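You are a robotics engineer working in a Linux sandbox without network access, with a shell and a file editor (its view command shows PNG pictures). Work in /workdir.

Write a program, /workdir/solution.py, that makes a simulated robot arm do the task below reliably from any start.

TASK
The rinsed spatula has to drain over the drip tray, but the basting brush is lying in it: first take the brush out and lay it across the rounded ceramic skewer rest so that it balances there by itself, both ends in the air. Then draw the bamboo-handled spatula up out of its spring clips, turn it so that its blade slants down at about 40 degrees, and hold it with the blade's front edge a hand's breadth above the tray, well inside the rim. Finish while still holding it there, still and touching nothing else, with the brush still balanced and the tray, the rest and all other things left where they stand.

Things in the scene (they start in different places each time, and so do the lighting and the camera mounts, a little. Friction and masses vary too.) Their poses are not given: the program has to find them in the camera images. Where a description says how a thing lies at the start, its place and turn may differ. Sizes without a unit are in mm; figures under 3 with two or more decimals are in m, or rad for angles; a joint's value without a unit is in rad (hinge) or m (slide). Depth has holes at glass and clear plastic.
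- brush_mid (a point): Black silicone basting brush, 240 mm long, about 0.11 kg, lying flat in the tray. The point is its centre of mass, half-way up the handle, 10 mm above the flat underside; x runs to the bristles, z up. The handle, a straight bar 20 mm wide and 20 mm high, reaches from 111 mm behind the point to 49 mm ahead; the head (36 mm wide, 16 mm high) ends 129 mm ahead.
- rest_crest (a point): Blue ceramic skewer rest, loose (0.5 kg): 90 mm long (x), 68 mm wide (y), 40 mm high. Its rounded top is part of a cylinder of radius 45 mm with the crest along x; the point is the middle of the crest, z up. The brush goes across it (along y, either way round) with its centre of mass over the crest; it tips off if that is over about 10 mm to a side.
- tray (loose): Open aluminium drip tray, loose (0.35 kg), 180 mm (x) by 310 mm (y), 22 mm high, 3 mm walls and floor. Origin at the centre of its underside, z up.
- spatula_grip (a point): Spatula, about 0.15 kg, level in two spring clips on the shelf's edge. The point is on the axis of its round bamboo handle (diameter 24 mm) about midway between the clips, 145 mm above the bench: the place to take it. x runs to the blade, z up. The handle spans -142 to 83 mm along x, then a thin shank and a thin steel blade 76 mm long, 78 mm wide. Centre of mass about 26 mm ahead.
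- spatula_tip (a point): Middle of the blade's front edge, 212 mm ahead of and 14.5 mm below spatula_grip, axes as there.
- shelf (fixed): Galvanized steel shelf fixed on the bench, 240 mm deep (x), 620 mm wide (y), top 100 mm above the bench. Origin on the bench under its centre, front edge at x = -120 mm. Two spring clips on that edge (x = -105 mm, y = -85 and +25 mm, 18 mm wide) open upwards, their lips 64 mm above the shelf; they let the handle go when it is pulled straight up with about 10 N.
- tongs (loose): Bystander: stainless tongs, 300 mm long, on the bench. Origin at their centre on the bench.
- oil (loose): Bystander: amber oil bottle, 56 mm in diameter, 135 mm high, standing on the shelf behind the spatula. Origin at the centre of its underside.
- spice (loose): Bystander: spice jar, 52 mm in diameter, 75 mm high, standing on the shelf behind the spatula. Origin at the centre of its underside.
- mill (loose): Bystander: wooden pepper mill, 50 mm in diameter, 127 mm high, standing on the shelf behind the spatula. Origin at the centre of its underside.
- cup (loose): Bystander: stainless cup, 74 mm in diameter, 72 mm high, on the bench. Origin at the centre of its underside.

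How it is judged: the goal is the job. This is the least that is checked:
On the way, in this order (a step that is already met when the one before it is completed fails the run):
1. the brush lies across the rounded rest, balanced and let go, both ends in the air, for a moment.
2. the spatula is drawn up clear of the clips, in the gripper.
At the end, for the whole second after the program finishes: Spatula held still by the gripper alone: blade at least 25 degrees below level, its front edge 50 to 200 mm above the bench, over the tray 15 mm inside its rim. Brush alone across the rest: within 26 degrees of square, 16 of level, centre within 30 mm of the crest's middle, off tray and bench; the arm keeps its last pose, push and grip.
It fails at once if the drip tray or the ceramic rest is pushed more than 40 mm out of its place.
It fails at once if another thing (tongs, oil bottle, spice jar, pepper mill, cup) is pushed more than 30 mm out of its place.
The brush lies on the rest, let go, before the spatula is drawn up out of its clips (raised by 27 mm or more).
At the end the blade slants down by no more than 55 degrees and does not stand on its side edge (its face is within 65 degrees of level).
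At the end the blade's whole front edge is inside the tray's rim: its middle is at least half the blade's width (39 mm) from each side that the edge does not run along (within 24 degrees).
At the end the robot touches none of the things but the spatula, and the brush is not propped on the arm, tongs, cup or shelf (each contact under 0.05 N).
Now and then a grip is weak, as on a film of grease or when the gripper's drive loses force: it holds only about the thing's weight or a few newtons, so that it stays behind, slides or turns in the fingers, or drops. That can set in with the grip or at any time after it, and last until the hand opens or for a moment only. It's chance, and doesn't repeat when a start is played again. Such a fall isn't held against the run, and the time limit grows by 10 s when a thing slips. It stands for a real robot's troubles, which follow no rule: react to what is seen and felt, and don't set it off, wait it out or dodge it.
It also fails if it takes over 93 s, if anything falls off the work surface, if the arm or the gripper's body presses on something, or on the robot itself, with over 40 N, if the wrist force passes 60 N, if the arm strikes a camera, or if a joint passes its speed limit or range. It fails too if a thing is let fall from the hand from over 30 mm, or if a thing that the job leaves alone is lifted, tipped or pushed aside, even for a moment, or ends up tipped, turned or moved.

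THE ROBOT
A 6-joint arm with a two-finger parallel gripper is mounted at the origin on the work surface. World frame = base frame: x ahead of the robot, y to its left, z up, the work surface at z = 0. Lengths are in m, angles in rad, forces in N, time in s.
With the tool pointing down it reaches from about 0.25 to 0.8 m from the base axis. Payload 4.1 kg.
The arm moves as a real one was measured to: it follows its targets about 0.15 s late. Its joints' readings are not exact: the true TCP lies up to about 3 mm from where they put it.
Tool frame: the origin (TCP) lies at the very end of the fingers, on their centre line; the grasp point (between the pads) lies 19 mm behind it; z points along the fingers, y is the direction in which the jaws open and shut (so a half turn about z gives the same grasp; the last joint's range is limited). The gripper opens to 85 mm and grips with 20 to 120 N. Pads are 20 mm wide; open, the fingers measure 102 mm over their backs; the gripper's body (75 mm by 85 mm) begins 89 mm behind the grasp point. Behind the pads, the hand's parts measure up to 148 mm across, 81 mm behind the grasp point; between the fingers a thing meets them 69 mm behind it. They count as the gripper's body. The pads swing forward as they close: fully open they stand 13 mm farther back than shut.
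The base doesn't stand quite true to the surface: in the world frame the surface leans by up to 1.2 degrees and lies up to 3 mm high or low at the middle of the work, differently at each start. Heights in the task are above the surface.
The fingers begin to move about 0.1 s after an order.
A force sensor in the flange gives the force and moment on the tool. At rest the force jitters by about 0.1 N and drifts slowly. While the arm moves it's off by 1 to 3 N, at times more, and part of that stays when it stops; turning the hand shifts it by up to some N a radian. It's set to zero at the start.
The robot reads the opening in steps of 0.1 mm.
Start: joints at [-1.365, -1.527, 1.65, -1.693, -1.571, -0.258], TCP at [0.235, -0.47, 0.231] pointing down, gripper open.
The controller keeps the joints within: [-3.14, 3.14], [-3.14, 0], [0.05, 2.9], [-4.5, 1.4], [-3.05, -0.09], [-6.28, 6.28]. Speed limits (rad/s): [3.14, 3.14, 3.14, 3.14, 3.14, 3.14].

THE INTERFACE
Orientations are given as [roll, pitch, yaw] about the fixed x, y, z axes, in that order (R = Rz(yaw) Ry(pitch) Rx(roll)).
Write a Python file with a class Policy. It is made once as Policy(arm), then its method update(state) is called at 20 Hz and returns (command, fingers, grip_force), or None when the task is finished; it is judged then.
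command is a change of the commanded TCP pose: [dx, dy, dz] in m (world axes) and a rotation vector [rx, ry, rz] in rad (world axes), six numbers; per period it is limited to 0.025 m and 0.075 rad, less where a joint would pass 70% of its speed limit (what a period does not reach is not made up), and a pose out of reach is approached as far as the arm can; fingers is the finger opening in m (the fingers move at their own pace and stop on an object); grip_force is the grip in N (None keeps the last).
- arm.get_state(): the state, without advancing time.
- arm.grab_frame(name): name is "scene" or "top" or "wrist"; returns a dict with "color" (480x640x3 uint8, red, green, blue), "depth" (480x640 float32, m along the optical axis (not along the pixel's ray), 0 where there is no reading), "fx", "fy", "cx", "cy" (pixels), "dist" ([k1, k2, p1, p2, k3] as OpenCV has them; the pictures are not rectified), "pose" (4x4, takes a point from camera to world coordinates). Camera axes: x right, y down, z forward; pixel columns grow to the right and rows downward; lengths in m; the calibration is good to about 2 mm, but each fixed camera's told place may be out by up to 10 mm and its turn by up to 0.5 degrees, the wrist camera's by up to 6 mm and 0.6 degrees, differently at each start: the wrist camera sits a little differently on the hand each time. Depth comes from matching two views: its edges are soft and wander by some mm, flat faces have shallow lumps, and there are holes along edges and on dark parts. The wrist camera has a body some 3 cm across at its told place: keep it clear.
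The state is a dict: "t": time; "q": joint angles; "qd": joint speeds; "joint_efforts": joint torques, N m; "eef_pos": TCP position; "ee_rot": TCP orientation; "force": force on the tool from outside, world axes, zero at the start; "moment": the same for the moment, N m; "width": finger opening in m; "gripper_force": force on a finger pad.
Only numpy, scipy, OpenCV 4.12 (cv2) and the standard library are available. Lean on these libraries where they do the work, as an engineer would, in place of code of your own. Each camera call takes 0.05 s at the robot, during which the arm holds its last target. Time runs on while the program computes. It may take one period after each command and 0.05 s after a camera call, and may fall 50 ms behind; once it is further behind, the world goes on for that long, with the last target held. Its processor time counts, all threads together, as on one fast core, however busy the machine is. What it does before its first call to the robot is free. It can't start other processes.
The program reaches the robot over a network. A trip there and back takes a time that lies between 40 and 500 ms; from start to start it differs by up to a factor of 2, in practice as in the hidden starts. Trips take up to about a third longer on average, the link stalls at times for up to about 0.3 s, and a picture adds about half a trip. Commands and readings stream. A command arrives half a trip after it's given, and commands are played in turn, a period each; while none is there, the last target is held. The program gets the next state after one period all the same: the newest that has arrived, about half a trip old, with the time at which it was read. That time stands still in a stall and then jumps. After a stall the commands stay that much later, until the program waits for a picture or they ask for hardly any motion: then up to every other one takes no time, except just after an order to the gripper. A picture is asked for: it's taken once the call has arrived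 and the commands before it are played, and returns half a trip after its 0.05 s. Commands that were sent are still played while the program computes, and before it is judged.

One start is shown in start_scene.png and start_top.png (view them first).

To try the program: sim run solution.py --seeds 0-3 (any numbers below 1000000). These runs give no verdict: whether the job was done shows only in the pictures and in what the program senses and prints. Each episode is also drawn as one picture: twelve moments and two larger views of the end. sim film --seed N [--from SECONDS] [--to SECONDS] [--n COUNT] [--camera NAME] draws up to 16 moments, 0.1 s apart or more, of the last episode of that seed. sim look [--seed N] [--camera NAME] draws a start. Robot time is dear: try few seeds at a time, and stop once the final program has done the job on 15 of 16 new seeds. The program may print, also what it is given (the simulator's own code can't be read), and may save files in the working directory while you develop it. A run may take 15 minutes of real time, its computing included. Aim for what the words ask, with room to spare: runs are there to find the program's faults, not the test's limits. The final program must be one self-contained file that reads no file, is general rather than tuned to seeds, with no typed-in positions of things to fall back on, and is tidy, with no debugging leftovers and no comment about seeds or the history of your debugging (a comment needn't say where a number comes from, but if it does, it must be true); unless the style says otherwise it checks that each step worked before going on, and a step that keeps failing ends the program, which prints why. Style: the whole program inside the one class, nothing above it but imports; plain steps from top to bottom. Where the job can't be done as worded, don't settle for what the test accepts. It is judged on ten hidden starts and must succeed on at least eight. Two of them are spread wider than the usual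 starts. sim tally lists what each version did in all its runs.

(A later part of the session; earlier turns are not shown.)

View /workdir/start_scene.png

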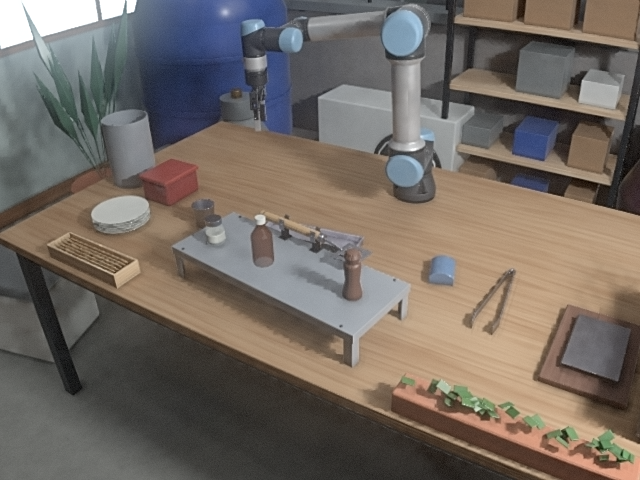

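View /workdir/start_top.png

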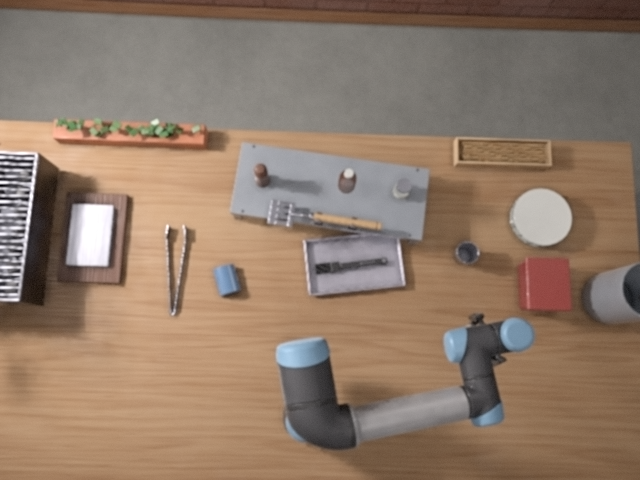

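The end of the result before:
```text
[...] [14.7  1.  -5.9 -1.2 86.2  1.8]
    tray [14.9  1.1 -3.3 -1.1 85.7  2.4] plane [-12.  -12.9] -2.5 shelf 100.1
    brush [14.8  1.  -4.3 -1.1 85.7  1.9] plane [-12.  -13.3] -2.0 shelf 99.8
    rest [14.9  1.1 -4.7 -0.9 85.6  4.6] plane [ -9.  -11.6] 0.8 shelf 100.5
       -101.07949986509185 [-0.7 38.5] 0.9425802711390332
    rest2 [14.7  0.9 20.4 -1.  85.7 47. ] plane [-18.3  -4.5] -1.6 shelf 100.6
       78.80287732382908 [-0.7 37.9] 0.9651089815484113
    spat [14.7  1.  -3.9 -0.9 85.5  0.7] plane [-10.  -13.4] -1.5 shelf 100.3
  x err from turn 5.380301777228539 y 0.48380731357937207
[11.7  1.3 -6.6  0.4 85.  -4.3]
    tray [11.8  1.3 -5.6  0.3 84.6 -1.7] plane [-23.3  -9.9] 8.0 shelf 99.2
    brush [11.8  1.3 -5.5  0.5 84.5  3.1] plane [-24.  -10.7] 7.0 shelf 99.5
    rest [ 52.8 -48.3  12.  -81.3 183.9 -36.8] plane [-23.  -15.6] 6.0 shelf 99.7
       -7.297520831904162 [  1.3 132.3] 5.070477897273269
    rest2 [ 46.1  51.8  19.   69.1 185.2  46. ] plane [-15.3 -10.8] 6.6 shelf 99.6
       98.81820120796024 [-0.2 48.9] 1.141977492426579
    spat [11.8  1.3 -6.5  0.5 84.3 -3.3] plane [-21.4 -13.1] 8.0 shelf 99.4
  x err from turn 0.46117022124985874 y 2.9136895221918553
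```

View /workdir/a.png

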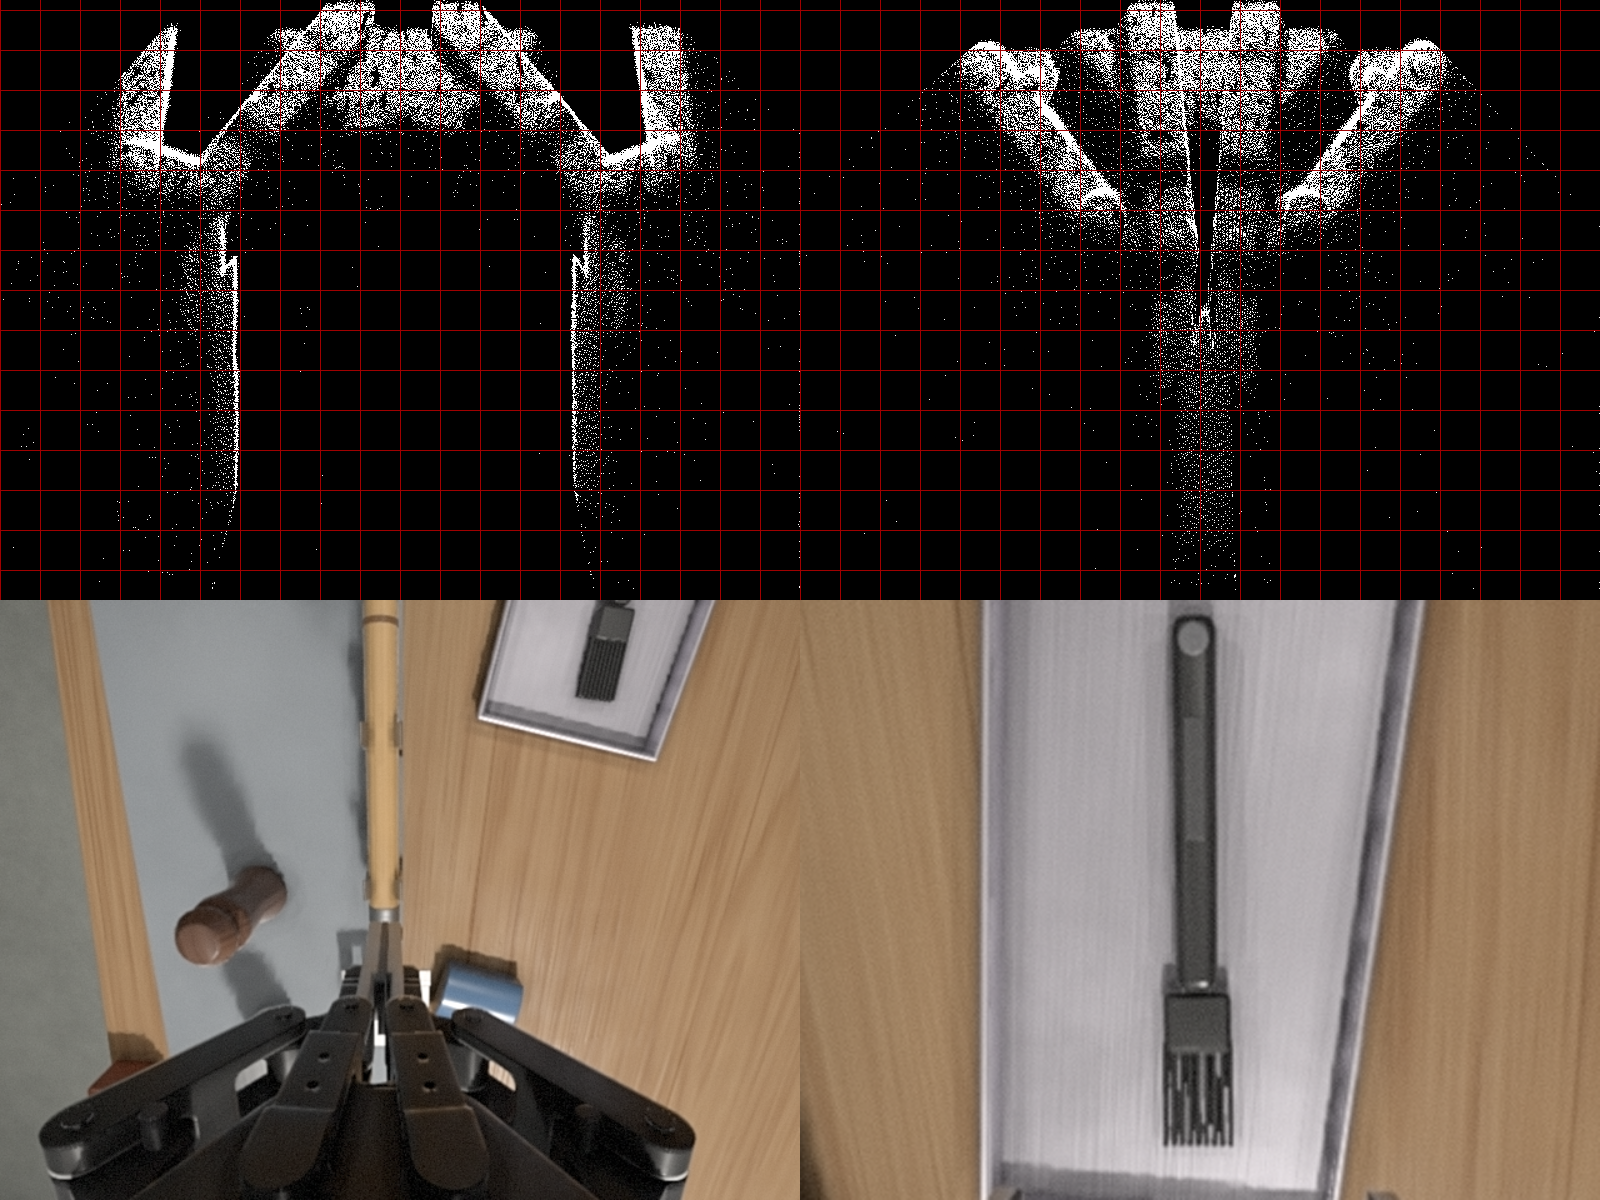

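```bash
cd /workdir; sed -n '1,/^S+=/p' an.py > an2.py; cat >> an2.py <<'E'
for f,st,D in S:
    T=tool(f,st)*1e3;d=f['depth'];k=np.ones((3,3),'u1')
    m=(d>0)&(d<.21)&(cv2.morphologyEx(d,cv2.MORPH_GRADIENT,k)<.02);q=T[m]
    b=q[(q[:,2]>-55)&(q[:,2]<-25)];x=np.percentile(b[:,0],85);inn=b[abs(b[:,0]-x+11)<5,1];y=(np.median(inn[inn>0])+np.median(inn[inn<0]))/2
    q=q-[x-10,y,0]
    kn=q[(abs(abs(q[:,1])-58)<3)&(abs(q[:,0])<7)&(abs(q[:,2]+105)<15)]
    # colour silhouette of the tip on the pad's side face
    R=Rot.from_euler('xyz',st['ee_rot']).as_matrix();Ti=np.linalg.inv(f['pose']);tips=[]
    for s in(-1,1):
        z=np.arange(-28,6,.25);pr=0
        for yy in (44.5,45.5,46.5,47.5):
            W=np.c_[z*0+x,z*0+y+s*yy,z]/1e3@R.T+st['eef_pos'];C=W@Ti[:3,:3].T+Ti[:3,3]
            pr=pr+cv2.remap(f['color'].astype('f4'),(C[:,0]/C[:,2]*f['fx']+f['cx']).astype('f4')[None],(C[:,1]/C[:,2]*f['fy']+f['cy']).astype('f4')[None],cv2.INTER_LINEAR)[0]
        tips.append(z[4+np.argmax(np.linalg.norm(pr[8:]-pr[:-8],axis=1))])
    print(np.array([x,y,np.median(kn[:,2]),kn[:,2].std(),*tips,np.mean(tips)-np.median(kn[:,2])]),len(kn))
E
python3 an2.py
```

```text
[  10.2    1.2 -105.2    2.9  -19.   -19.    86.2] 1923
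[   5.3    1.8 -101.9    6.9  -15.2  -15.2   86.6] 2076
[  13.8    2.5 -100.6    8.8  -12.   -13.8   87.7] 2497
[   6.5    2.8 -104.1    3.4  -18.5  -23.8   83. ] 1761
[ 10.8   1.2 -98.7   9.7 -12.5 -11.   87. ] 2865
[   7.3   -2.9 -103.6    4.2  -15.   -16.5   87.9] 1897
[  14.4   -3.6 -100.9    8.6  -15.   -14.2   86.3] 2428
[  15.     1.  -101.3    8.1  -12.   -16.    87.3] 2403
[  11.8    1.3 -104.4    4.   -18.   -18.    86.4] 1878
```

```bash
cd /workdir; cat > solution.py <<'E'
import itertools

import cv2
import numpy as np
from scipy.optimize import least_squares
from scipy.spatial.transform import Rotation


class Policy:
    """Balances the brush on the rest, then holds the spatula slanted over the tray.

    Poses are 4x4 matrices with axes like the tool's: z points down. A utensil's frame is on its
    handle's axis (brush_mid, spatula_grip), and x points to the end of the handle that is kept
    under the wrist camera: the brush's butt, the spatula's ferrule. The x axis of the rest runs
    across its crest, that of the tray along its length.
    """

    # A box is (x from, x to, |y| from, |y| to, z from, z to).
    BRUSH = dict(name="brush", radius=0.010, end=0.111, span=(-0.129, 0.111), hold_at=0.0, grip=50,
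                 boxes=[(-0.049, 0.111, -1, 0.010, -0.010, 0.010),
                        (-0.129, -0.049, -1, 0.018, -0.006, 0.010)])
    SPATULA = dict(name="spatula", radius=0.012, end=0.083, span=(-0.142, 0.072), hold_at=0.020, grip=90,
                   boxes=[(-0.142, 0.136, -1, 0.012, -0.012, 0.012),
                          (0.136, 0.212, -1, 0.039, 0.006, 0.018)])
    BLADE_TIP = np.array([0.212, 0.0, 0.0145])
    SLANT = np.radians(40)
    DRAIN_HEIGHT = 0.11  # blade's edge above the bench: a hand's breadth above the tray's rim
    REST_RADIUS = 0.045
    SAFE_HEIGHT = 0.24  # fingertips clear the spatula in its clips
    WIDE_OPEN = 0.085
    JAW_PLAY = 0.016  # opening beyond a handle's width for taking it or letting it go
    TRIES = 4
    PERIOD = 0.05

    def __init__(self, arm):
        self.arm = arm
        self.rays = {}
        self.mount_error = np.zeros(3)
        self.obstacles = np.empty((0, 3))
        self.fingers, self.grip = self.WIDE_OPEN, 40
        self.held = self.in_hand = None
        self.script = self.job()

    def update(self, state):
        self.state = state
        try:
            return next(self.script), self.fingers, self.grip
        except StopIteration:
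            print("Done: the brush is balanced and the spatula is held over the tray.")
        except RuntimeError as reason:
            print(f"Stopped: {reason}.")
        return None

    # ------------------------------------------------------------------ the job

    def job(self):
        self.target = self.tool()
        self.calibrate_wrist_camera()
        yield from self.retry(self.find_things)
        yield from self.retry(self.balance_brush)
        yield from self.retry(self.drain_spatula)

    def retry(self, step):
        for _ in range(self.TRIES):
            try:
                yield from self.empty_hand()
                return (yield from step())
            except RuntimeError as reason:
                print(f"{self.state['t']:.1f} s, {step.__name__}: {reason}")
        raise RuntimeError(f"{step.__name__} failed {self.TRIES} times")

    def find_things(self):
        # Rough places from the top camera.
        view = self.survey("top")
        self.rest = self.find_rest(view)
        self.tray = self.find_tray(view)
        self.spatula = self.match(view, "spatula", view["wooden"] & (abs(view["height"] - 0.15) < 0.035),
                                  view["height"] < 0.2, 0.214, 0.024)

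        # Exact places from the wrist camera.
        yield from self.look_at(self.rest, 0.40)
        view = self.survey("wrist")
        self.rest = self.fit_rest(view, self.find_rest(view))
        yield from self.look_at(self.tray, 0.50)
        self.tray = self.find_tray(self.survey("wrist"))
        self.last_seen = {"brush": self.tray, "spatula": self.spatula}

    def balance_brush(self):
        # Take the brush at its centre of mass and lift it above the crest's height.
        brush = yield from self.search(self.BRUSH)
        yield from self.take(self.BRUSH, brush)
        yield from self.lift(max(0.025, self.rest[2, 3] + 0.045 - self.target[2, 3]))

        # Bring it just over the rest, and measure both again in one picture.
        lay = self.plan_lay()
        yield from self.travel(self.raised(self.hand_for(self.rest @ lay), 0.025))
        view = self.check_hold()
        self.rest = self.fit_crest(view, self.rest)[1]
        hand = self.hand_for(self.rest @ lay)

        # Set it down by touch and let go.
        yield from self.move(self.raised(hand, 0.005), speed=0.08)
        self.check_steady(0.003, np.radians(3))
        yield from self.lower_to_contact(0.012, speed=0.004)
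        yield from self.release()

        # Two pictures catch it at different moments of any rocking.
        for _ in range(2):
            self.check_balance()

    def drain_spatula(self):
        # Take the spatula near its centre of mass and draw it straight up.
        spatula = yield from self.search(self.SPATULA)
        yield from self.take(self.SPATULA, spatula)
        yield from self.lift(0.07)

        # Carry it level to the tray and slant it there.
        drain = self.plan_drain()
        level = self.pose(drain[:3, 3], yaw=self.angles(drain)[2])
        yield from self.travel(self.hand_for(level))
        self.check_hold()
        for _ in range(self.TRIES):
            yield from self.move(self.hand_for(drain), turn_speed=0.7)
            self.check_hold()
            error = self.inverse(drain) @ self.target @ self.in_hand
            if np.linalg.norm(self.apply(error, self.BLADE_TIP) - self.BLADE_TIP) < 0.015:
                break
        else:
            raise RuntimeError("the spatula keeps moving in the fingers")
        yield from self.wait(0.5)
        self.check_steady(0.003, np.radians(2))

    # ------------------------------------------------------------------ steps

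    def search(self, thing):
        """Looks for a utensil where it was last seen, then about the other places it can get to."""
        places = self.last_seen[thing["name"]], self.tray, self.spatula, self.rest
        for place, distance in zip(places, (0.50, 0.62, 0.50, 0.58)):
            yield from self.look_at(place, distance)
            try:
                return self.find_utensil(self.survey("wrist"), thing)
            except RuntimeError as reason:
                print(f"{self.state['t']:.1f} s, search: {reason}")
        raise RuntimeError(f"the {thing['name']} is nowhere to be seen")

    def take(self, thing, pose):
        """Approaches a handle, corrects the aim from close by and closes on it."""
        self.fingers = 2 * thing["radius"] + self.JAW_PLAY
        back = self.shift(z=-0.05)
        yield from self.travel(self.plan_grasp(thing, pose) @ back)
        pose = self.fit_handle(self.survey("wrist"), thing, pose)
        self.last_seen[thing["name"]] = pose
        grasp = self.plan_grasp(thing, pose)
        yield from self.move(grasp @ self.shift(z=-0.03), speed=0.15, settle=False)
        yield from self.move(grasp, speed=0.05, max_force=12)
        self.fingers, self.grip = 0.0, thing["grip"]
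        yield from self.wait_for_fingers()
        self.held, self.in_hand = thing, self.inverse(grasp) @ pose
        self.in_hand[1, 3] = 0.0
        if abs(self.state["width"] - 2 * thing["radius"]) > 0.006:
            yield from self.release()
            raise RuntimeError(f"the fingers missed the {thing['name']}'s handle")

    def lift(self, height):
        """Draws the held utensil up, leaning as the hand leans, and checks that it came along."""
        roll, _, yaw = self.angles(self.target)
        goal = self.target.copy()
        goal[:3, 3] -= height * self.pose(np.zeros(3), roll, 0, yaw)[:3, 2]
        yield from self.move(goal, speed=0.08, max_force=35)
        self.check_hold()

    def release(self):
        thing, self.held = self.held, None
        self.last_seen[thing["name"]] = self.target @ self.in_hand
        for self.fingers in np.linspace(self.state["width"], 2 * thing["radius"] + self.JAW_PLAY, 8):
            yield np.zeros(6)
        yield from self.wait_for_fingers()
        yield from self.move(self.target @ self.shift(z=-0.06), speed=0.12)

    def empty_hand(self):
        """Lays down in the tray whatever a failed try left in the fingers."""
        if self.held is None:
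            return
        try:
            self.check_hold(max_turn=np.pi)
            yaw = self.nearest_yaw(self.tray, self.angles(self.target)[2])
            pitch = np.clip(self.angles(self.hand_for(self.pose(np.zeros(3), yaw=yaw)))[1], -0.6, 0.6)
            hand = self.pose(self.tray[:3, 3], 0, pitch, yaw)
            corners = [(x, 0, box[5]) for box in self.held["boxes"] for x in box[:2]]
            hang = hand[2, 3] - self.apply(hand @ self.in_hand, np.array(corners))[:, 2].min()
            choices = [(abs(y) / 10, self.raised(hand @ self.shift(y=y), 0.02)) for y in (0, -0.035, 0.035)]
            hand = min(choices, key=lambda choice: choice[0] + self.crowding(choice[1]))[1]
            yield from self.travel(self.raised(hand, hang + 0.02))
            yield from self.lower_to_contact(hang + 0.04, speed=0.015)
        except RuntimeError as reason:
            print(f"{self.state['t']:.1f} s, empty_hand: {reason}")
            if self.held and self.target[2, 3] > self.tray[2, 3] + 0.02:
                raise
        if self.held:
            yield from self.release()

    # ------------------------------------------------------------------ checks

    def check_grip(self):
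        if self.held and self.state["width"] < self.held["radius"]:
            name, self.held = self.held["name"], None
            below = self.tool()
            below[2, 3] = min(below[2, 3], self.last_seen[name][2, 3])
            self.last_seen[name] = below
            raise RuntimeError(f"the {name} slipped out of the fingers")

    def check_hold(self, max_turn=0.6):
        """Measures how the utensil sits in the fingers; returns the picture used."""
        view = self.picture("wrist")
        self.check_grip()
        pose = self.fit_handle(view, self.held, view["tool"] @ self.in_hand, held=True)
        self.in_hand = self.inverse(view["tool"]) @ pose
        if self.in_hand[0, 0] < np.cos(max_turn):
            raise RuntimeError(f"the {self.held['name']} has turned in the fingers")
        return view

    def check_steady(self, max_slide, max_turn):
        before = self.in_hand
        self.check_hold()
        change = self.inverse(before) @ self.in_hand
        if np.linalg.norm(change[:3, 3]) > max_slide or change[0, 0] < np.cos(max_turn):
            raise RuntimeError(f"the {self.held['name']} is sliding in the fingers")

    def check_balance(self):
        brush = self.fit_handle(self.picture("wrist"), self.BRUSH, self.last_seen["brush"])
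        on_rest = self.inverse(self.rest) @ brush
        tilt = np.degrees(abs(self.angles(brush)[1]))
        centred = np.all(abs(on_rest[:3, 3] + [0, 0, self.BRUSH["radius"]]) < [0.012, 0.028, 0.006])
        if tilt > 10 or not centred or abs(on_rest[1, 0]) > np.sin(np.radians(15)):
            raise RuntimeError(f"the brush is not well balanced (tilted {tilt:.0f} degrees)")

    # ------------------------------------------------------------------ planning

    def plan_grasp(self, thing, pose):
        """Hand pose on a handle; slides along it or leans aside only where room is short."""
        own = self.depth_in(self.apply(self.inverse(pose), self.obstacles), thing["boxes"]).max(0) > -0.008
        self.obstacles = self.obstacles[~own]
        lying_low = pose[2, 3] < self.tray[2, 3] + 0.09
        bite = thing["radius"] - 0.006 if lying_low else 0.016
        choices = []
        for x, lean in itertools.product((0, -0.008, 0.008, -0.016, 0.016, 0.03), np.radians(range(-18, 19, 6))):
            hand = (pose @ self.shift(x=thing["hold_at"] + x, roll=lean)
                    @ self.shift(z=bite - 0.014 * abs(lean)))
            choices.append((self.crowding(hand) + 0.1 * abs(x) + 0.04 * abs(lean), hand))
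        return min(choices, key=lambda choice: choice[0])[1]

    def plan_lay(self):
        """Brush pose in the rest's frame; moves along the crest or leans only where room is short."""
        reverse = self.rest[:3, 0] @ self.target[:3, 0] < 0
        facing = np.diag([-1.0, -1.0, 1.0, 1.0]) if reverse else np.eye(4)
        choices = []
        for y, lean in itertools.product(np.linspace(-0.02, 0.02, 7), np.radians(range(-18, 19, 6))):
            centre = self.BRUSH["radius"] * (np.cos(lean) + abs(np.sin(lean)))
            lay = facing @ self.shift(y=y, z=-centre, roll=lean)
            choices.append((self.crowding(self.hand_for(self.rest @ lay)) + 0.2 * abs(y) + 0.04 * abs(lean), lay))
        return min(choices, key=lambda choice: choice[0])[1]

    def plan_drain(self):
        """Slanted spatula pose with the blade's edge over the tray's middle, or a little off the shelf."""
        yaw = self.nearest_yaw(self.tray, self.angles(self.target)[2])
        edge = self.pose(self.tray[:3, 3] + [0, 0, self.DRAIN_HEIGHT], 0, self.SLANT, yaw)
        choices = []
        for y in np.linspace(-0.028, 0.028, 9):
            drain = edge @ self.shift(y=y) @ self.shift(*-self.BLADE_TIP)
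            choices.append((self.crowding(self.hand_for(drain), margin=0.025) + 0.2 * abs(y), drain))
        return min(choices, key=lambda choice: choice[0])[1]

    def crowding(self, hand, margin=0.012):
        """How deep the things seen so far reach into the margin about the hand and its load."""
        jaw = (2 * self.held["radius"] + self.JAW_PLAY if self.held else self.fingers) / 2
        near = self.obstacles[np.linalg.norm(self.obstacles - hand[:3, 3], axis=1) < 0.27]
        points = self.apply(self.inverse(hand), near)
        pads = [(-0.014, 0.014, jaw - 0.003, jaw + 0.012, -0.060, 0.0)]
        body = [(-0.018, 0.018, -1, jaw + 0.014, -0.085, -0.060),
                (-0.020, 0.020, -1, jaw + 0.032, -0.100, -0.085),
                (-0.020, 0.020, -1, jaw / 2 + 0.052, -0.115, -0.100),
                (-0.020, 0.020, -1, jaw / 4 + 0.064, -0.160, -0.115),
                (-0.038, 0.038, -1, 0.043, -0.270, -0.108),
                (0.0, 0.100, -1, 0.025, -0.210, -0.170)]
        depths = [self.depth_in(points, pads), self.depth_in(points, body) + margin]
        if self.held:
            tall = points[near[:, 2] > self.rest[2, 3] + 0.01]
            depths.append(self.depth_in(self.apply(self.inverse(self.in_hand), tall), self.held["boxes"]) + margin)
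        return sum(depth.max(axis=1, initial=0.0).sum() for depth in depths)

    @staticmethod
    def depth_in(points, boxes):
        """Depth of each point in each box (negative outside), one row per box."""
        x, y, z = points[:, 0], abs(points[:, 1]), points[:, 2]
        return np.array([np.minimum.reduce([x - x0, x1 - x, y - y0, y1 - y, z - z0, z1 - z])
                         for x0, x1, y0, y1, z0, z1 in boxes])

    def hand_for(self, pose):
        """Hand pose that puts the held utensil at the given pose."""
        return pose @ self.inverse(self.in_hand)

    # ------------------------------------------------------------------ motion

    def look_at(self, place, distance):
        """Puts the wrist camera this far above a place, which then shows ahead of the open fingers."""
        hand = self.pose(place[:3, 3], yaw=self.nearest_yaw(place, self.angles(self.target)[2]))
        yield from self.travel(hand @ self.shift(x=-0.05, z=0.19 - distance))

    def travel(self, goal):
        """Goes straight to a pose if the way is free, otherwise up, across and down."""
        allowed = max(self.crowding(self.target), self.crowding(goal)) + 0.002
        if any(self.crowding(pose) > allowed for pose in self.between(self.target, goal, np.linspace(0, 1, 20))):
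            over = [pose @ self.shift(z=min(0.0, pose[2, 3] - self.SAFE_HEIGHT)) for pose in (self.target, goal)]
            for pose in over:
                yield from self.move(pose, settle=False)
        yield from self.move(goal, speed=0.3 if self.held else 0.4)

    def move(self, goal, speed=0.4, turn_speed=1.3, max_force=20, settle=True):
        """Smooth straight move with the given peak speeds; backs off if it runs into something."""
        distance = np.linalg.norm(goal[:3, 3] - self.target[:3, 3])
        turn = np.linalg.norm(self.angles(goal) - self.angles(self.target))
        duration = max(np.pi / 2 * max(distance / speed, turn / turn_speed), 2 * np.sqrt(distance))
        phase = np.linspace(0, np.pi, int(duration / self.PERIOD) + 2)
        path = self.between(self.target, goal, (1 - np.cos(phase)) / 2)
        unloaded = self.state["force"]
        for index, pose in enumerate(path + [goal] * (30 if settle else 0)):
            yield self.step_to(pose)
            self.check_grip()
            if np.linalg.norm(self.state["force"] - unloaded) > max_force:
                for earlier in path[:index][::-1][:15]:
                    yield self.step_to(earlier)
                yield from self.wait(0.5)
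                raise RuntimeError("the hand ran into something")
            if index >= len(path) and self.arrived():
                return
        if settle:
            self.target = self.tool()
            if np.linalg.norm(goal[:3, 3] - self.target[:3, 3]) > 0.005:
                raise RuntimeError("the arm did not reach its goal")

    def lower_to_contact(self, reach, speed):
        """Creeps down until the load is felt to stand on something, then takes the push off."""
        forces = []
        for _ in range(4):
            yield np.zeros(6)
            forces.append(self.state["force"][2])
        floor, stamp = self.target[2, 3] - reach, None
        while self.state["force"][2] - np.mean(forces) < 2.5:
            self.check_grip()
            if self.target[2, 3] < floor:
                raise RuntimeError("nothing was felt under the load")
            fresh, stamp = self.state["t"] != stamp, self.state["t"]
            yield self.step_to(self.raised(self.target, -speed * self.PERIOD * fresh))
        yield from self.move(self.raised(self.target, self.state["eef_pos"][2] - self.target[2, 3]), max_force=50)

    def step_to(self, pose):
        turn = Rotation.from_matrix(pose[:3, :3] @ self.target[:3, :3].T).as_rotvec()
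        command = np.concatenate([pose[:3, 3] - self.target[:3, 3], turn])
        self.target = pose
        return command

    def arrived(self):
        error = self.inverse(self.target) @ self.tool()
        return (np.linalg.norm(error[:3, 3]) < 0.001 and abs(error - np.eye(4)).max() < 0.005
                and abs(self.state["qd"]).max() < 0.02)

    def wait(self, seconds):
        for _ in range(round(seconds / self.PERIOD)):
            yield np.zeros(6)

    def wait_for_fingers(self):
        """Waits until the opening has changed and come to rest again."""
        start, widths = self.state["width"], {}
        for _ in range(40):
            yield np.zeros(6)
            widths[self.state["t"]] = width = self.state["width"]
            recent = list(widths.values())[-5:]
            acted = abs(width - start) > 0.004 or abs(width - self.fingers) < 0.002
            if acted and len(recent) == 5 and np.ptp(recent) < 0.0004:
                return

    # ------------------------------------------------------------------ vision

    def picture(self, camera, with_hand=False):
        """World points of a camera's picture, sorted by colour, without the smear along depth edges."""
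        frame = self.arm.grab_frame(camera)
        self.state = self.arm.get_state()
        depth, tool = frame["depth"], self.tool()
        if camera not in self.rays:
            matrix = np.array([[frame["fx"], 0, frame["cx"]], [0, frame["fy"], frame["cy"]], [0, 0, 1]])
            pixels = np.indices(depth.shape, np.float32)[::-1].reshape(2, -1).T
            flat = cv2.undistortPoints(pixels[:, None], matrix, np.asarray(frame["dist"]))
            self.rays[camera] = np.dstack([flat.reshape(*depth.shape, 2), np.ones_like(depth)])
            if camera == "wrist":
                self.mount = self.inverse(tool) @ frame["pose"]
        jump = cv2.dilate(depth, None) - cv2.erode(np.where(depth > 0, depth, np.float32(9)), None)
        valid = (depth > 0) & (jump < 0.05 * depth)
        points = self.apply(frame["pose"], self.rays[camera][valid] * depth[valid, None])
        colour = cv2.blur(frame["color"], (3, 3))[valid].astype(np.float32)
        if camera == "wrist":
            tool = frame["pose"] @ self.inverse(self.mount)
            points -= tool[:3, :3] @ self.mount_error
            x, _, z = self.apply(self.inverse(tool), points).T
            keep = with_hand | ~((z < -0.085) | ((abs(x) < 0.022) & (z < 0.012)))
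            points, colour = points[keep], colour[keep]
        warmth = (colour[:, 0] + 5) / (colour[:, 2] + 5)
        return dict(points=points, tool=tool, wooden=warmth > 1.25, blue=warmth < 0.8,
                    grey=(warmth >= 0.8) & (warmth <= 1.25), dark=colour[:, 1] < 150)

    def survey(self, camera):
        """A picture cut to the arm's reach, with heights above the bench. Wrist views renew the obstacles."""
        view = self.picture(camera)
        tool, points = view.pop("tool"), view["points"]
        keep = (np.hypot(points[:, 0], points[:, 1]) < 0.85) & (abs(points[:, 2] - 0.12) < 0.16)
        view = {key: values[keep] for key, values in view.items()}
        points = view["points"]
        bench = points[view["wooden"] & (points[:, 2] < 0.04)][::20]
        terms = np.c_[bench[:, :2], np.ones(len(bench))]
        if len(bench) < 100:
            raise RuntimeError("the bench is not in view")
        plane = least_squares(lambda c: terms @ c - bench[:, 2], np.zeros(3), loss="cauchy", f_scale=0.003).x
        view["height"] = points[:, 2] - points[:, :2] @ plane[:2] - plane[2]
        if camera == "wrist":
            x, y, z = self.apply(self.inverse(tool @ self.mount), self.obstacles).T
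            in_view = (abs(x) < 0.9 * z) & (y > -0.68 * z) & (y < 0.07 * z)
            self.obstacles = np.vstack([self.obstacles[~in_view], points[view["height"] > 0.012][::2]])
            cells = np.round(self.obstacles / 0.005).astype(int) @ [1000000, 1000, 1]
            self.obstacles = self.obstacles[np.unique(cells, return_index=True)[1]]
        return view

    def calibrate_wrist_camera(self):
        """Finds the camera's offset from its told place by where it sees the open fingers."""
        view = self.picture("wrist", with_hand=True)
        x, y, z = self.apply(self.inverse(view["tool"]), view["points"]).T
        pads = (abs(z + 0.04) < 0.015) & (abs(x) < 0.025) & (abs(y) < 0.06)
        dx = np.percentile(x[pads], 85) - 0.010
        faces = y[pads & (abs(x - dx) < 0.005)]
        dy = (np.median(faces[faces > 0]) + np.median(faces[faces < 0])) / 2
        knuckles = (abs(x - dx) < 0.007) & (abs(abs(y - dy) - 0.058) < 0.003) & (abs(z + 0.105) < 0.015)
        self.mount_error = np.clip(np.nan_to_num([dx, dy, np.median(z[knuckles]) + 0.100]), -0.008, 0.008)

    def match(self, view, name, belongs, counted, length, width):
        """Level pose of the rectangle best filled by the points that belong and ringed by those that don't."""
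        cell, ring = 0.004, 0.014
        points = view["points"]
        if belongs.sum() < 50:
            raise RuntimeError(f"the {name} is not in view")
        half = int((np.hypot(length, width) / 2 + ring) / cell) + 2
        low, high = points[belongs, :2].min(0) - 0.03, points[belongs, :2].max(0) + 0.03
        shape = np.ceil((high - low) / cell).astype(int)
        used = (belongs | counted) & np.all((points[:, :2] > low) & (points[:, :2] < high), axis=1)
        cells = np.ravel_multi_index(((points[used, :2] - low) / cell).astype(int).T, shape)
        votes = np.bincount(cells, 2.0 * belongs[used] - 1, shape.prod())
        evidence = np.sign(votes).reshape(shape).astype(np.float32)
        gx, gy = np.mgrid[-half:half + 1, -half:half + 1] * cell
        found = []
        for yaw in np.radians(range(-180, 0, 3)):
            outside = np.maximum(abs(gx * np.cos(yaw) + gy * np.sin(yaw)) - length / 2,
                                 abs(gy * np.cos(yaw) - gx * np.sin(yaw)) - width / 2)
            inner, border = outside < 0, (outside >= 0) & (outside < ring)
            kernel = (inner / inner.sum() - border / border.sum()).astype(np.float32) / 2
            _, score, _, at = cv2.minMaxLoc(cv2.filter2D(evidence, -1, kernel, borderType=cv2.BORDER_CONSTANT))
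            found.append((score, yaw, at[::-1]))
        score, yaw, at = max(found)
        if score < 0.4:
            raise RuntimeError(f"nothing in view looks like the {name}")
        pose = self.pose([*(low + (np.array(at) + 0.5) * cell), 0], yaw=yaw)
        x, y, z = self.apply(self.inverse(pose), points[belongs]).T
        return self.raised(pose, -np.median(z[(abs(x) < length / 2) & (abs(y) < width / 2)]))

    def find_tray(self, view):
        low = view["height"] < 0.035
        return self.match(view, "tray", view["grey"] & low, low, 0.310, 0.180)

    def find_rest(self, view):
        low = view["height"] < 0.055
        return self.match(view, "rest", view["blue"] & low & (view["height"] > 0.012), low, 0.068, 0.090)

    def fit_rest(self, view, guess):
        """Middle of the crest, measured from its end nearer the robot: the shelf may hide the other."""
        quarter_turn = self.pose(guess[:3, 3], yaw=self.angles(guess)[2] + np.pi / 2)
        rest = min((self.fit_crest(view, start) for start in (guess, quarter_turn)), key=lambda fit: fit[0])[1]
        x, y, z = self.apply(self.inverse(rest), view["points"][view["blue"]]).T
        side = -np.sign(rest[:2, 1] @ rest[:2, 3])
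        near_end = np.percentile(side * y[(abs(x) < 0.025) & (abs(y) < 0.08) & (abs(z) < 0.015)], 99.5)
        return rest @ self.shift(y=side * (near_end - 0.045))

    def fit_crest(self, view, rest):
        """Fits the rest's rounded top; returns the misfit and the corrected pose."""
        for _ in range(2):
            local = self.apply(self.inverse(rest), view["points"][view["blue"]])
            x, y, z = local[np.all(abs(local) < [0.028, 0.039, 0.02], axis=1)].T
            if len(x) < 200:
                raise RuntimeError("the rest is not where it was")
            fit = least_squares(
                lambda c: np.hypot(x * np.cos(c[2]) - y * np.sin(c[2]) - c[0],
                                   z - c[1] - self.REST_RADIUS) - self.REST_RADIUS,
                np.zeros(3), loss="soft_l1", f_scale=0.0007)
            across, down, turn = fit.x
            rest = self.pose(rest[:3, 3], yaw=self.angles(rest)[2] + turn) @ self.shift(x=across, z=down)
        return np.mean(abs(fit.fun)), rest

    def find_utensil(self, view, thing):
        """Finds the brush or the spatula anywhere in a wrist view, whichever way it points."""
        height, (first, last) = view["height"], thing["span"]
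        if thing is self.BRUSH:
            belongs = view["grey"] & view["dark"] & (height > 0.011) & (height < 0.085)
        else:
            belongs = view["wooden"] & (height > 0.011)
        bar = self.match(view, thing["name"], belongs, height < 0.3, last - first, 0.024)
        x, y, z = self.apply(self.inverse(bar), view["points"][belongs]).T
        spine = (abs(x) < 0.09) & (abs(y) < 0.006)
        run, fall, x0, z0 = cv2.fitLine(np.c_[x[spine], z[spine]] * 1000, cv2.DIST_HUBER, 0, 0.01, 0.01).ravel()
        bar = bar @ self.shift(z=(z0 - x0 * fall / run) / 1000, pitch=-np.arctan(fall / run))

        # The brush is wider at its head; the spatula's bamboo goes on as a steel ferrule and shank.
        x, y, z = self.apply(self.inverse(bar), view["points"][view["grey"]]).T
        if thing is self.BRUSH:
            forward = -x[(abs(abs(x) - 0.08) < 0.04) & (abs(abs(y) - 0.016) < 0.004) & (abs(z) < 0.009)].sum()
        else:
            forward = x[(abs(abs(x) - 0.12) < 0.03) & (abs(y) < 0.012) & (abs(z) < 0.011)].sum()
        if forward < 0:
            bar = bar @ np.diag([-1.0, -1.0, 1.0, 1.0])
        return self.fit_handle(view, thing, bar @ self.shift(x=-(first + last) / 2, z=thing["radius"]))

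    def fit_handle(self, view, thing, pose, held=False):
        """Corrects a utensil's pose from the top face and the end of its handle."""
        radius, end = thing["radius"], thing["end"]
        points = view["points"][~view["blue"] | held]
        points = points[np.all(abs(self.apply(self.inverse(pose), points)) < [0.25, 0.03, 0.2], axis=1)]
        lost = RuntimeError(f"the {thing['name']}'s handle is not where it should be")

        # Search its slope first: it may have tipped on the rest or swung in the fingers.
        if held:
            pose, slopes = view["tool"] @ self.shift(z=-0.008), range(-60, 91, 3)
        else:
            slopes = range(-21, 22, 3)
        x, y, z = self.apply(self.inverse(pose), points).T
        x, z = x[abs(y) < 0.006], z[abs(y) < 0.006]
        found = []
        for slope, sink in itertools.product(np.radians(slopes), np.arange(-0.012, 0.0121, 0.002)):
            along, down = x * np.cos(slope) + z * np.sin(slope), z * np.cos(slope) - x * np.sin(slope)
            on_top = (abs(down + radius - sink) < 0.002) & (along > 0) & (along < end)
            found.append((len(np.unique(along[on_top] // 0.003)), on_top.sum(), slope, sink))
        _, _, slope, sink = max(found)
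        pose = pose @ self.shift(pitch=-slope) @ self.shift(z=sink)

        # Follow the top face to its end, and fit the axis to it.
        for _ in range(3):
            x, y, z = self.apply(self.inverse(pose), points).T
            top = (abs(z + radius) < 0.005) & (abs(y) < radius + 0.006) & (x > -0.04)
            spine = top & (abs(y) < 0.005)
            xs = np.sort(x[spine])
            xs = max(np.split(xs, np.flatnonzero(np.diff(xs) > 0.006) + 1), key=len)
            if len(xs) < 100 or np.ptp(xs) < 0.016:
                raise lost
            seen_end = xs[-5]
            inner = (x > xs[0]) & (x < seen_end - 0.008)
            fall, down = np.polyfit(x[spine & inner], z[spine & inner] + radius, 1)
            veer, aside = (0, 0) if held else np.polyfit(x[top & inner], y[top & inner], 1)
            pose = pose @ self.shift(y=aside, z=down, pitch=-np.arctan(fall), yaw=np.arctan(veer))
        if held:
            return pose @ self.shift(x=seen_end - end)
        if abs(seen_end - end) < 0.02:
            pose = pose @ self.shift(x=seen_end - end)
        return self.pose(pose[:3, 3], 0, *self.angles(pose)[1:])

    # ------------------------------------------------------------------ poses

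    def tool(self):
        return self.shift(*self.state["eef_pos"], *self.state["ee_rot"])

    def pose(self, position, roll=0.0, pitch=0.0, yaw=0.0):
        """World pose whose z axis points straight down when roll and pitch are zero."""
        return self.shift(*position, np.pi + roll, pitch, yaw)

    def between(self, start, goal, shares):
        a, b = (np.concatenate([pose[:3, 3], self.angles(pose)]) for pose in (start, goal))
        return [self.pose(row[:3], *row[3:]) for row in a + np.outer(shares, b - a)]

    def nearest_yaw(self, pose, yaw):
        """The pose's yaw or its opposite, whichever is nearer to the given one."""
        return yaw + (self.angles(pose)[2] - yaw + np.pi / 2) % np.pi - np.pi / 2

    def raised(self, pose, height):
        return self.shift(z=height) @ pose

    @staticmethod
    def angles(pose):
        """Roll, pitch and yaw as pose() takes them. Yaw stays within a half turn, so the wrist never winds up."""
        return Rotation.from_matrix(pose[:3, :3] * [1, -1, -1]).as_euler("xyz")

    @staticmethod
    def shift(x=0.0, y=0.0, z=0.0, roll=0.0, pitch=0.0, yaw=0.0):
        matrix = np.eye(4)
        matrix[:3, :3] = Rotation.from_euler("xyz", [roll, pitch, yaw]).as_matrix()
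        matrix[:3, 3] = x, y, z
        return matrix

    @staticmethod
    def apply(pose, points):
        return points @ pose[:3, :3].T + pose[:3, 3]

    inverse = staticmethod(np.linalg.inv)
E
cat > hooks.py <<'E'

import pickle
np.set_printoptions(precision=1,suppress=True,linewidth=200)
Base=Policy
class Policy(Base):
    def __init__(s,arm):
        s.frames=[];s.log=[];s.tag=None
        class A:
            get_state=staticmethod(arm.get_state)
            @staticmethod
            def grab_frame(n):
                f=arm.grab_frame(n);s.frames.append((n,f,arm.get_state()));return f
        super().__init__(A)
    def f(s,T): return np.r_[T[:3,3]*1e3,np.degrees(s.angles(T))]
    def g(s,T): return np.r_[T[:3,3]*1e3,Rotation.from_matrix(T[:3,:3]).as_euler('xyz',degrees=True)]
    def p(s,*a): print('  %.1f'%s.state['t'],*a)
    def update(s,st):
        r=super().update(st)
        s.log.append(np.r_[st['t'],st['eef_pos'],st['force'],st['moment'],st['width'],st['gripper_force'],s.target[2,3]])
        if r is None:
            tag='d/r_%d.pkl'%(abs(s.frames[1][1]['pose'][0,3])*1e6);print(tag,s.mount_error*1e3)
            if s.held: T=s.tool()@s.in_hand;s.p('tip in tray',s.apply(s.inverse(s.tray)@T,s.BLADE_TIP)*1e3,s.f(T))
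            pickle.dump((s.frames,np.array(s.log)),open(tag,'wb'))
        return inject(s,r) if r else r
    def fit_handle(s,v,t,p,held=False):
        r=super().fit_handle(v,t,p,held)
        if held: s.p('held',t['name'],s.g(s.inverse(v['tool'])@r),'w %.1f gf %.0f'%(s.state['width']*1e3,s.state['gripper_force']),'hand',s.f(v['tool']))
        else: s.p('fit',t['name'],s.f(r),'d',s.g(s.inverse(p)@r),('onrest',s.g(s.inverse(s.rest)@r)) if np.linalg.norm((r-s.rest)[:3,3])<.05 else '')
        return r
    def fit_crest(s,v,p):
        r=super().fit_crest(v,p)
        if s.held: s.p('crest %.2f'%(r[0]*1e3),s.g(s.inverse(p)@r[1]))
        return r
    def plan_grasp(s,t,p):
        r=super().plan_grasp(t,p);c=s.crowding(r);g=s.g(s.inverse(p)@r)
        if c>0 or abs(g[0]-t['hold_at']*1e3)+abs(g[3])>1: s.p('grasp',g,'crowd %.1f'%(c*1e3))
        return r
    def plan_lay(s):
        r=super().plan_lay();c=s.crowding(s.hand_for(s.rest@r))
        if c>0 or abs(r[1,3])>.001: s.p('lay',s.g(r),'crowd %.1f'%(1e3*c))
        return r
def inject(s,r): return r
E
cat solution.py hooks.py > dev.py; sim run dev.py --seeds 0-1
```

```text
seed 0: ran (45.18 s, 2.08 s of it while the program computed)
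  peaks (forces smoothed over 0.04 s; joint_speed as a share of its limit): {'wrist_N': 13.15, 'joint_speed': 0.46}
  printed:
      9.0 fit brush [ 423.7 -121.9   13.5   -0.     0.2  -81.1] d [-7.9  0.7 -1.3 -0.  -1.6  0.1] 
      11.2 fit brush [ 421.3 -123.8   13.5    0.     0.4  -81.1] d [ 1.5  2.6 -0.   0.  -0.2  0. ] 
      15.9 held brush [-0.6  0.  -4.  -0.  -0.3  0. ] w 16.5 gf 50 hand [ 421.3 -123.7   90.3   -0.     0.4  -81.1]
      15.9 lay [  0.   13.3 -10.    0.    0.    0. ] crowd 0.0
      19.2 held brush [-0.8 -0.  -4.   0.  -0.4 -0. ] w 16.5 gf 50 hand [ 504.1  299.1   76.4   -0.    -0.4 -108.9]
      19.2 crest 0.53 [-0.8  0.  -0.3  0.   0.  -0. ]
      20.4 held brush [-0.8  0.  -4.1  0.  -0.4 -0. ] w 16.5 gf 50 hand [ 504.3  299.6   56.6   -0.    -0.4 -108.9]
      24.9 fit brush [ 504.9  298.7   55.6   -0.     4.6 -109.1] d [ 1.5 -0.8  0.3  0.  -4.5  0.1] ('onrest', array([ 1.6, 12.6, -9.9,  0. , -4.6,  0.1]))
      25.2 fit brush [ 505.3  299.9   55.5    0.     2.5 -109.1] d [ 0.2 -0.8  0.4  0.  -2.5  0.2] ('onrest', array([ 0.3, 12.6, -9.8,  0. , -2.5,  0.2]))
      28.4 fit spatula [ 609.8 -108.2  144.9    0.    -0.6   82.6] d [ 0.6  0.9 -0.2 -0.   0.3  1.4] 
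      33.5 fit spatula [ 606.6 -104.9  145.4   -0.    -0.4   82.9] d [ 2.9 -3.5 -0.4  0.  -0.2 -0.4] 
      38.0 held spatula [ 44.7   0.  -13.3   0.  -14.4   0. ] w 18.2 gf 91 hand [609.  -84.9 199.3   0.   -0.4  82.9]
      40.4 held spatula [ 44.8   0.  -13.1  -0.  -14.3  -0. ] w 18.2 gf 91 hand [ 450.2 -307.   237.4    0.   -14.4   93. ]
      42.8 held spatula [ 44.5  -0.  -13.4  -0.  -14.4   0. ] w 18.2 gf 91 hand [ 450.4 -313.   268.8    0.    25.6   93. ]
      43.7 held spatula [ 44.6  -0.  -13.4   0.  -14.4  -0. ] w 18.2 gf 91 hand [ 450.4 -313.   268.8    0.    25.6   93. ]
    Done: the brush is balanced and the spatula is held over the tray.
    d/r_166146.pkl [-3.5  2.7 -4.2]
      43.7 tip in tray [   0.1    0.1 -110. ] [ 448.  -267.   261.6    0.    40.    93. ]
seed 1: stopped at 48.70 s: the force at the wrist passed 60 N (48.7 s, 2.12 s of it while the program computed)
  peaks (forces smoothed over 0.04 s; joint_speed as a share of its limit): {'wrist_N': 60.56, 'joint_speed': 0.43}
  printed:
      8.4 fit brush [ 437.6 -210.7   14.1    0.    -0.6  -94. ] d [-4.9 -0.7 -1.2 -0.  -1.6  1. ] 
      10.6 fit brush [ 437.  -211.9   14.     0.    -0.3  -94.1] d [ 1.3  0.5  0.1 -0.  -0.2  0.1] 
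      10.6 grasp [ 8. -0.  4.  0.  0.  0.] crowd 0.0
      15.2 held brush [-8.5 -0.  -4.1 -0.  -0.4  0. ] w 16.5 gf 50 hand [ 436.4 -219.9   86.    -0.    -0.3  -94.1]
      15.2 lay [  0. -20. -10.   0.   0.   0.] crowd 6.6
      18.2 held brush [-8.7  0.  -4.2  0.  -0.5 -0. ] w 16.5 gf 50 hand [442.3 176.1  71.9  -0.   -0.4 -84.6]
      18.2 crest 0.51 [-0.1  0.   0.2  0.   0.  -0.8]
      19.5 held brush [-8.6 -0.  -4.  -0.  -0.4  0. ] w 16.5 gf 50 hand [442.4 176.4  51.7  -0.   -0.5 -83.8]
      24.0 fit brush [441.8 184.7  50.4  -0.    0.8 -83.9] d [ 0.3 -0.2  0.4 -0.  -0.9  0. ] ('onrest', array([  0.4, -20.2,  -9.6,   0. ,  -0.8,   0. ]))
      24.3 fit brush [441.8 184.2  50.6  -0.    4.8 -83.9] d [ 0.8 -0.2  0.2 -0.  -4.9  0.1] ('onrest', array([  0.9, -20.2,  -9.8,   0. ,  -4.8,   0.1]))
      26.8 fit spatula [576.7  80.6 143.    0.   -0.1  95.3] d [ 7.2 -0.  -0.2  0.   0.1  0.7] 
      31.6 fit spatula [575.9  81.2 142.9  -0.    0.2  95.7] d [ 0.7 -0.8  0.1  0.  -0.2 -0.4] 
      36.1 held spatula [ 63.1   0.   -8.2   0.  -15.2  -0. ] w 18.2 gf 91 hand [573.8 101.1 196.7   0.    0.2  95.7]
      39.6 held spatula [ 61.4   0.   -8.7  -0.  -15.2   0. ] w 18.2 gf 91 hand [ 428.7 -427.3  238.1    0.   -15.2   93. ]
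      42.2 held spatula [ 58.1   0.   -9.6   0.  -15.2  -0. ] w 18.2 gf 91 hand [ 428.7 -428.   280.1    0.    24.7   93. ]
      43.1 held spatula [ 62.6   0.   -8.4  -0.  -15.2   0. ] w 18.2 gf 91 hand [ 428.7 -428.   280.2    0.    24.7   93. ]
    43.1 s, drain_spatula: the spatula is sliding in the fingers
      43.5 held spatula [ 62.4   0.   -8.4   0.  -15.2   0. ] w 18.2 gf 91 hand [ 428.7 -428.   280.2    0.    24.7   93. ]
seed 0 drawn, picture: /workdir/pics/film_12_0.png
seed 1 drawn, picture: /workdir/pics/film_12_1.png
2 run
```

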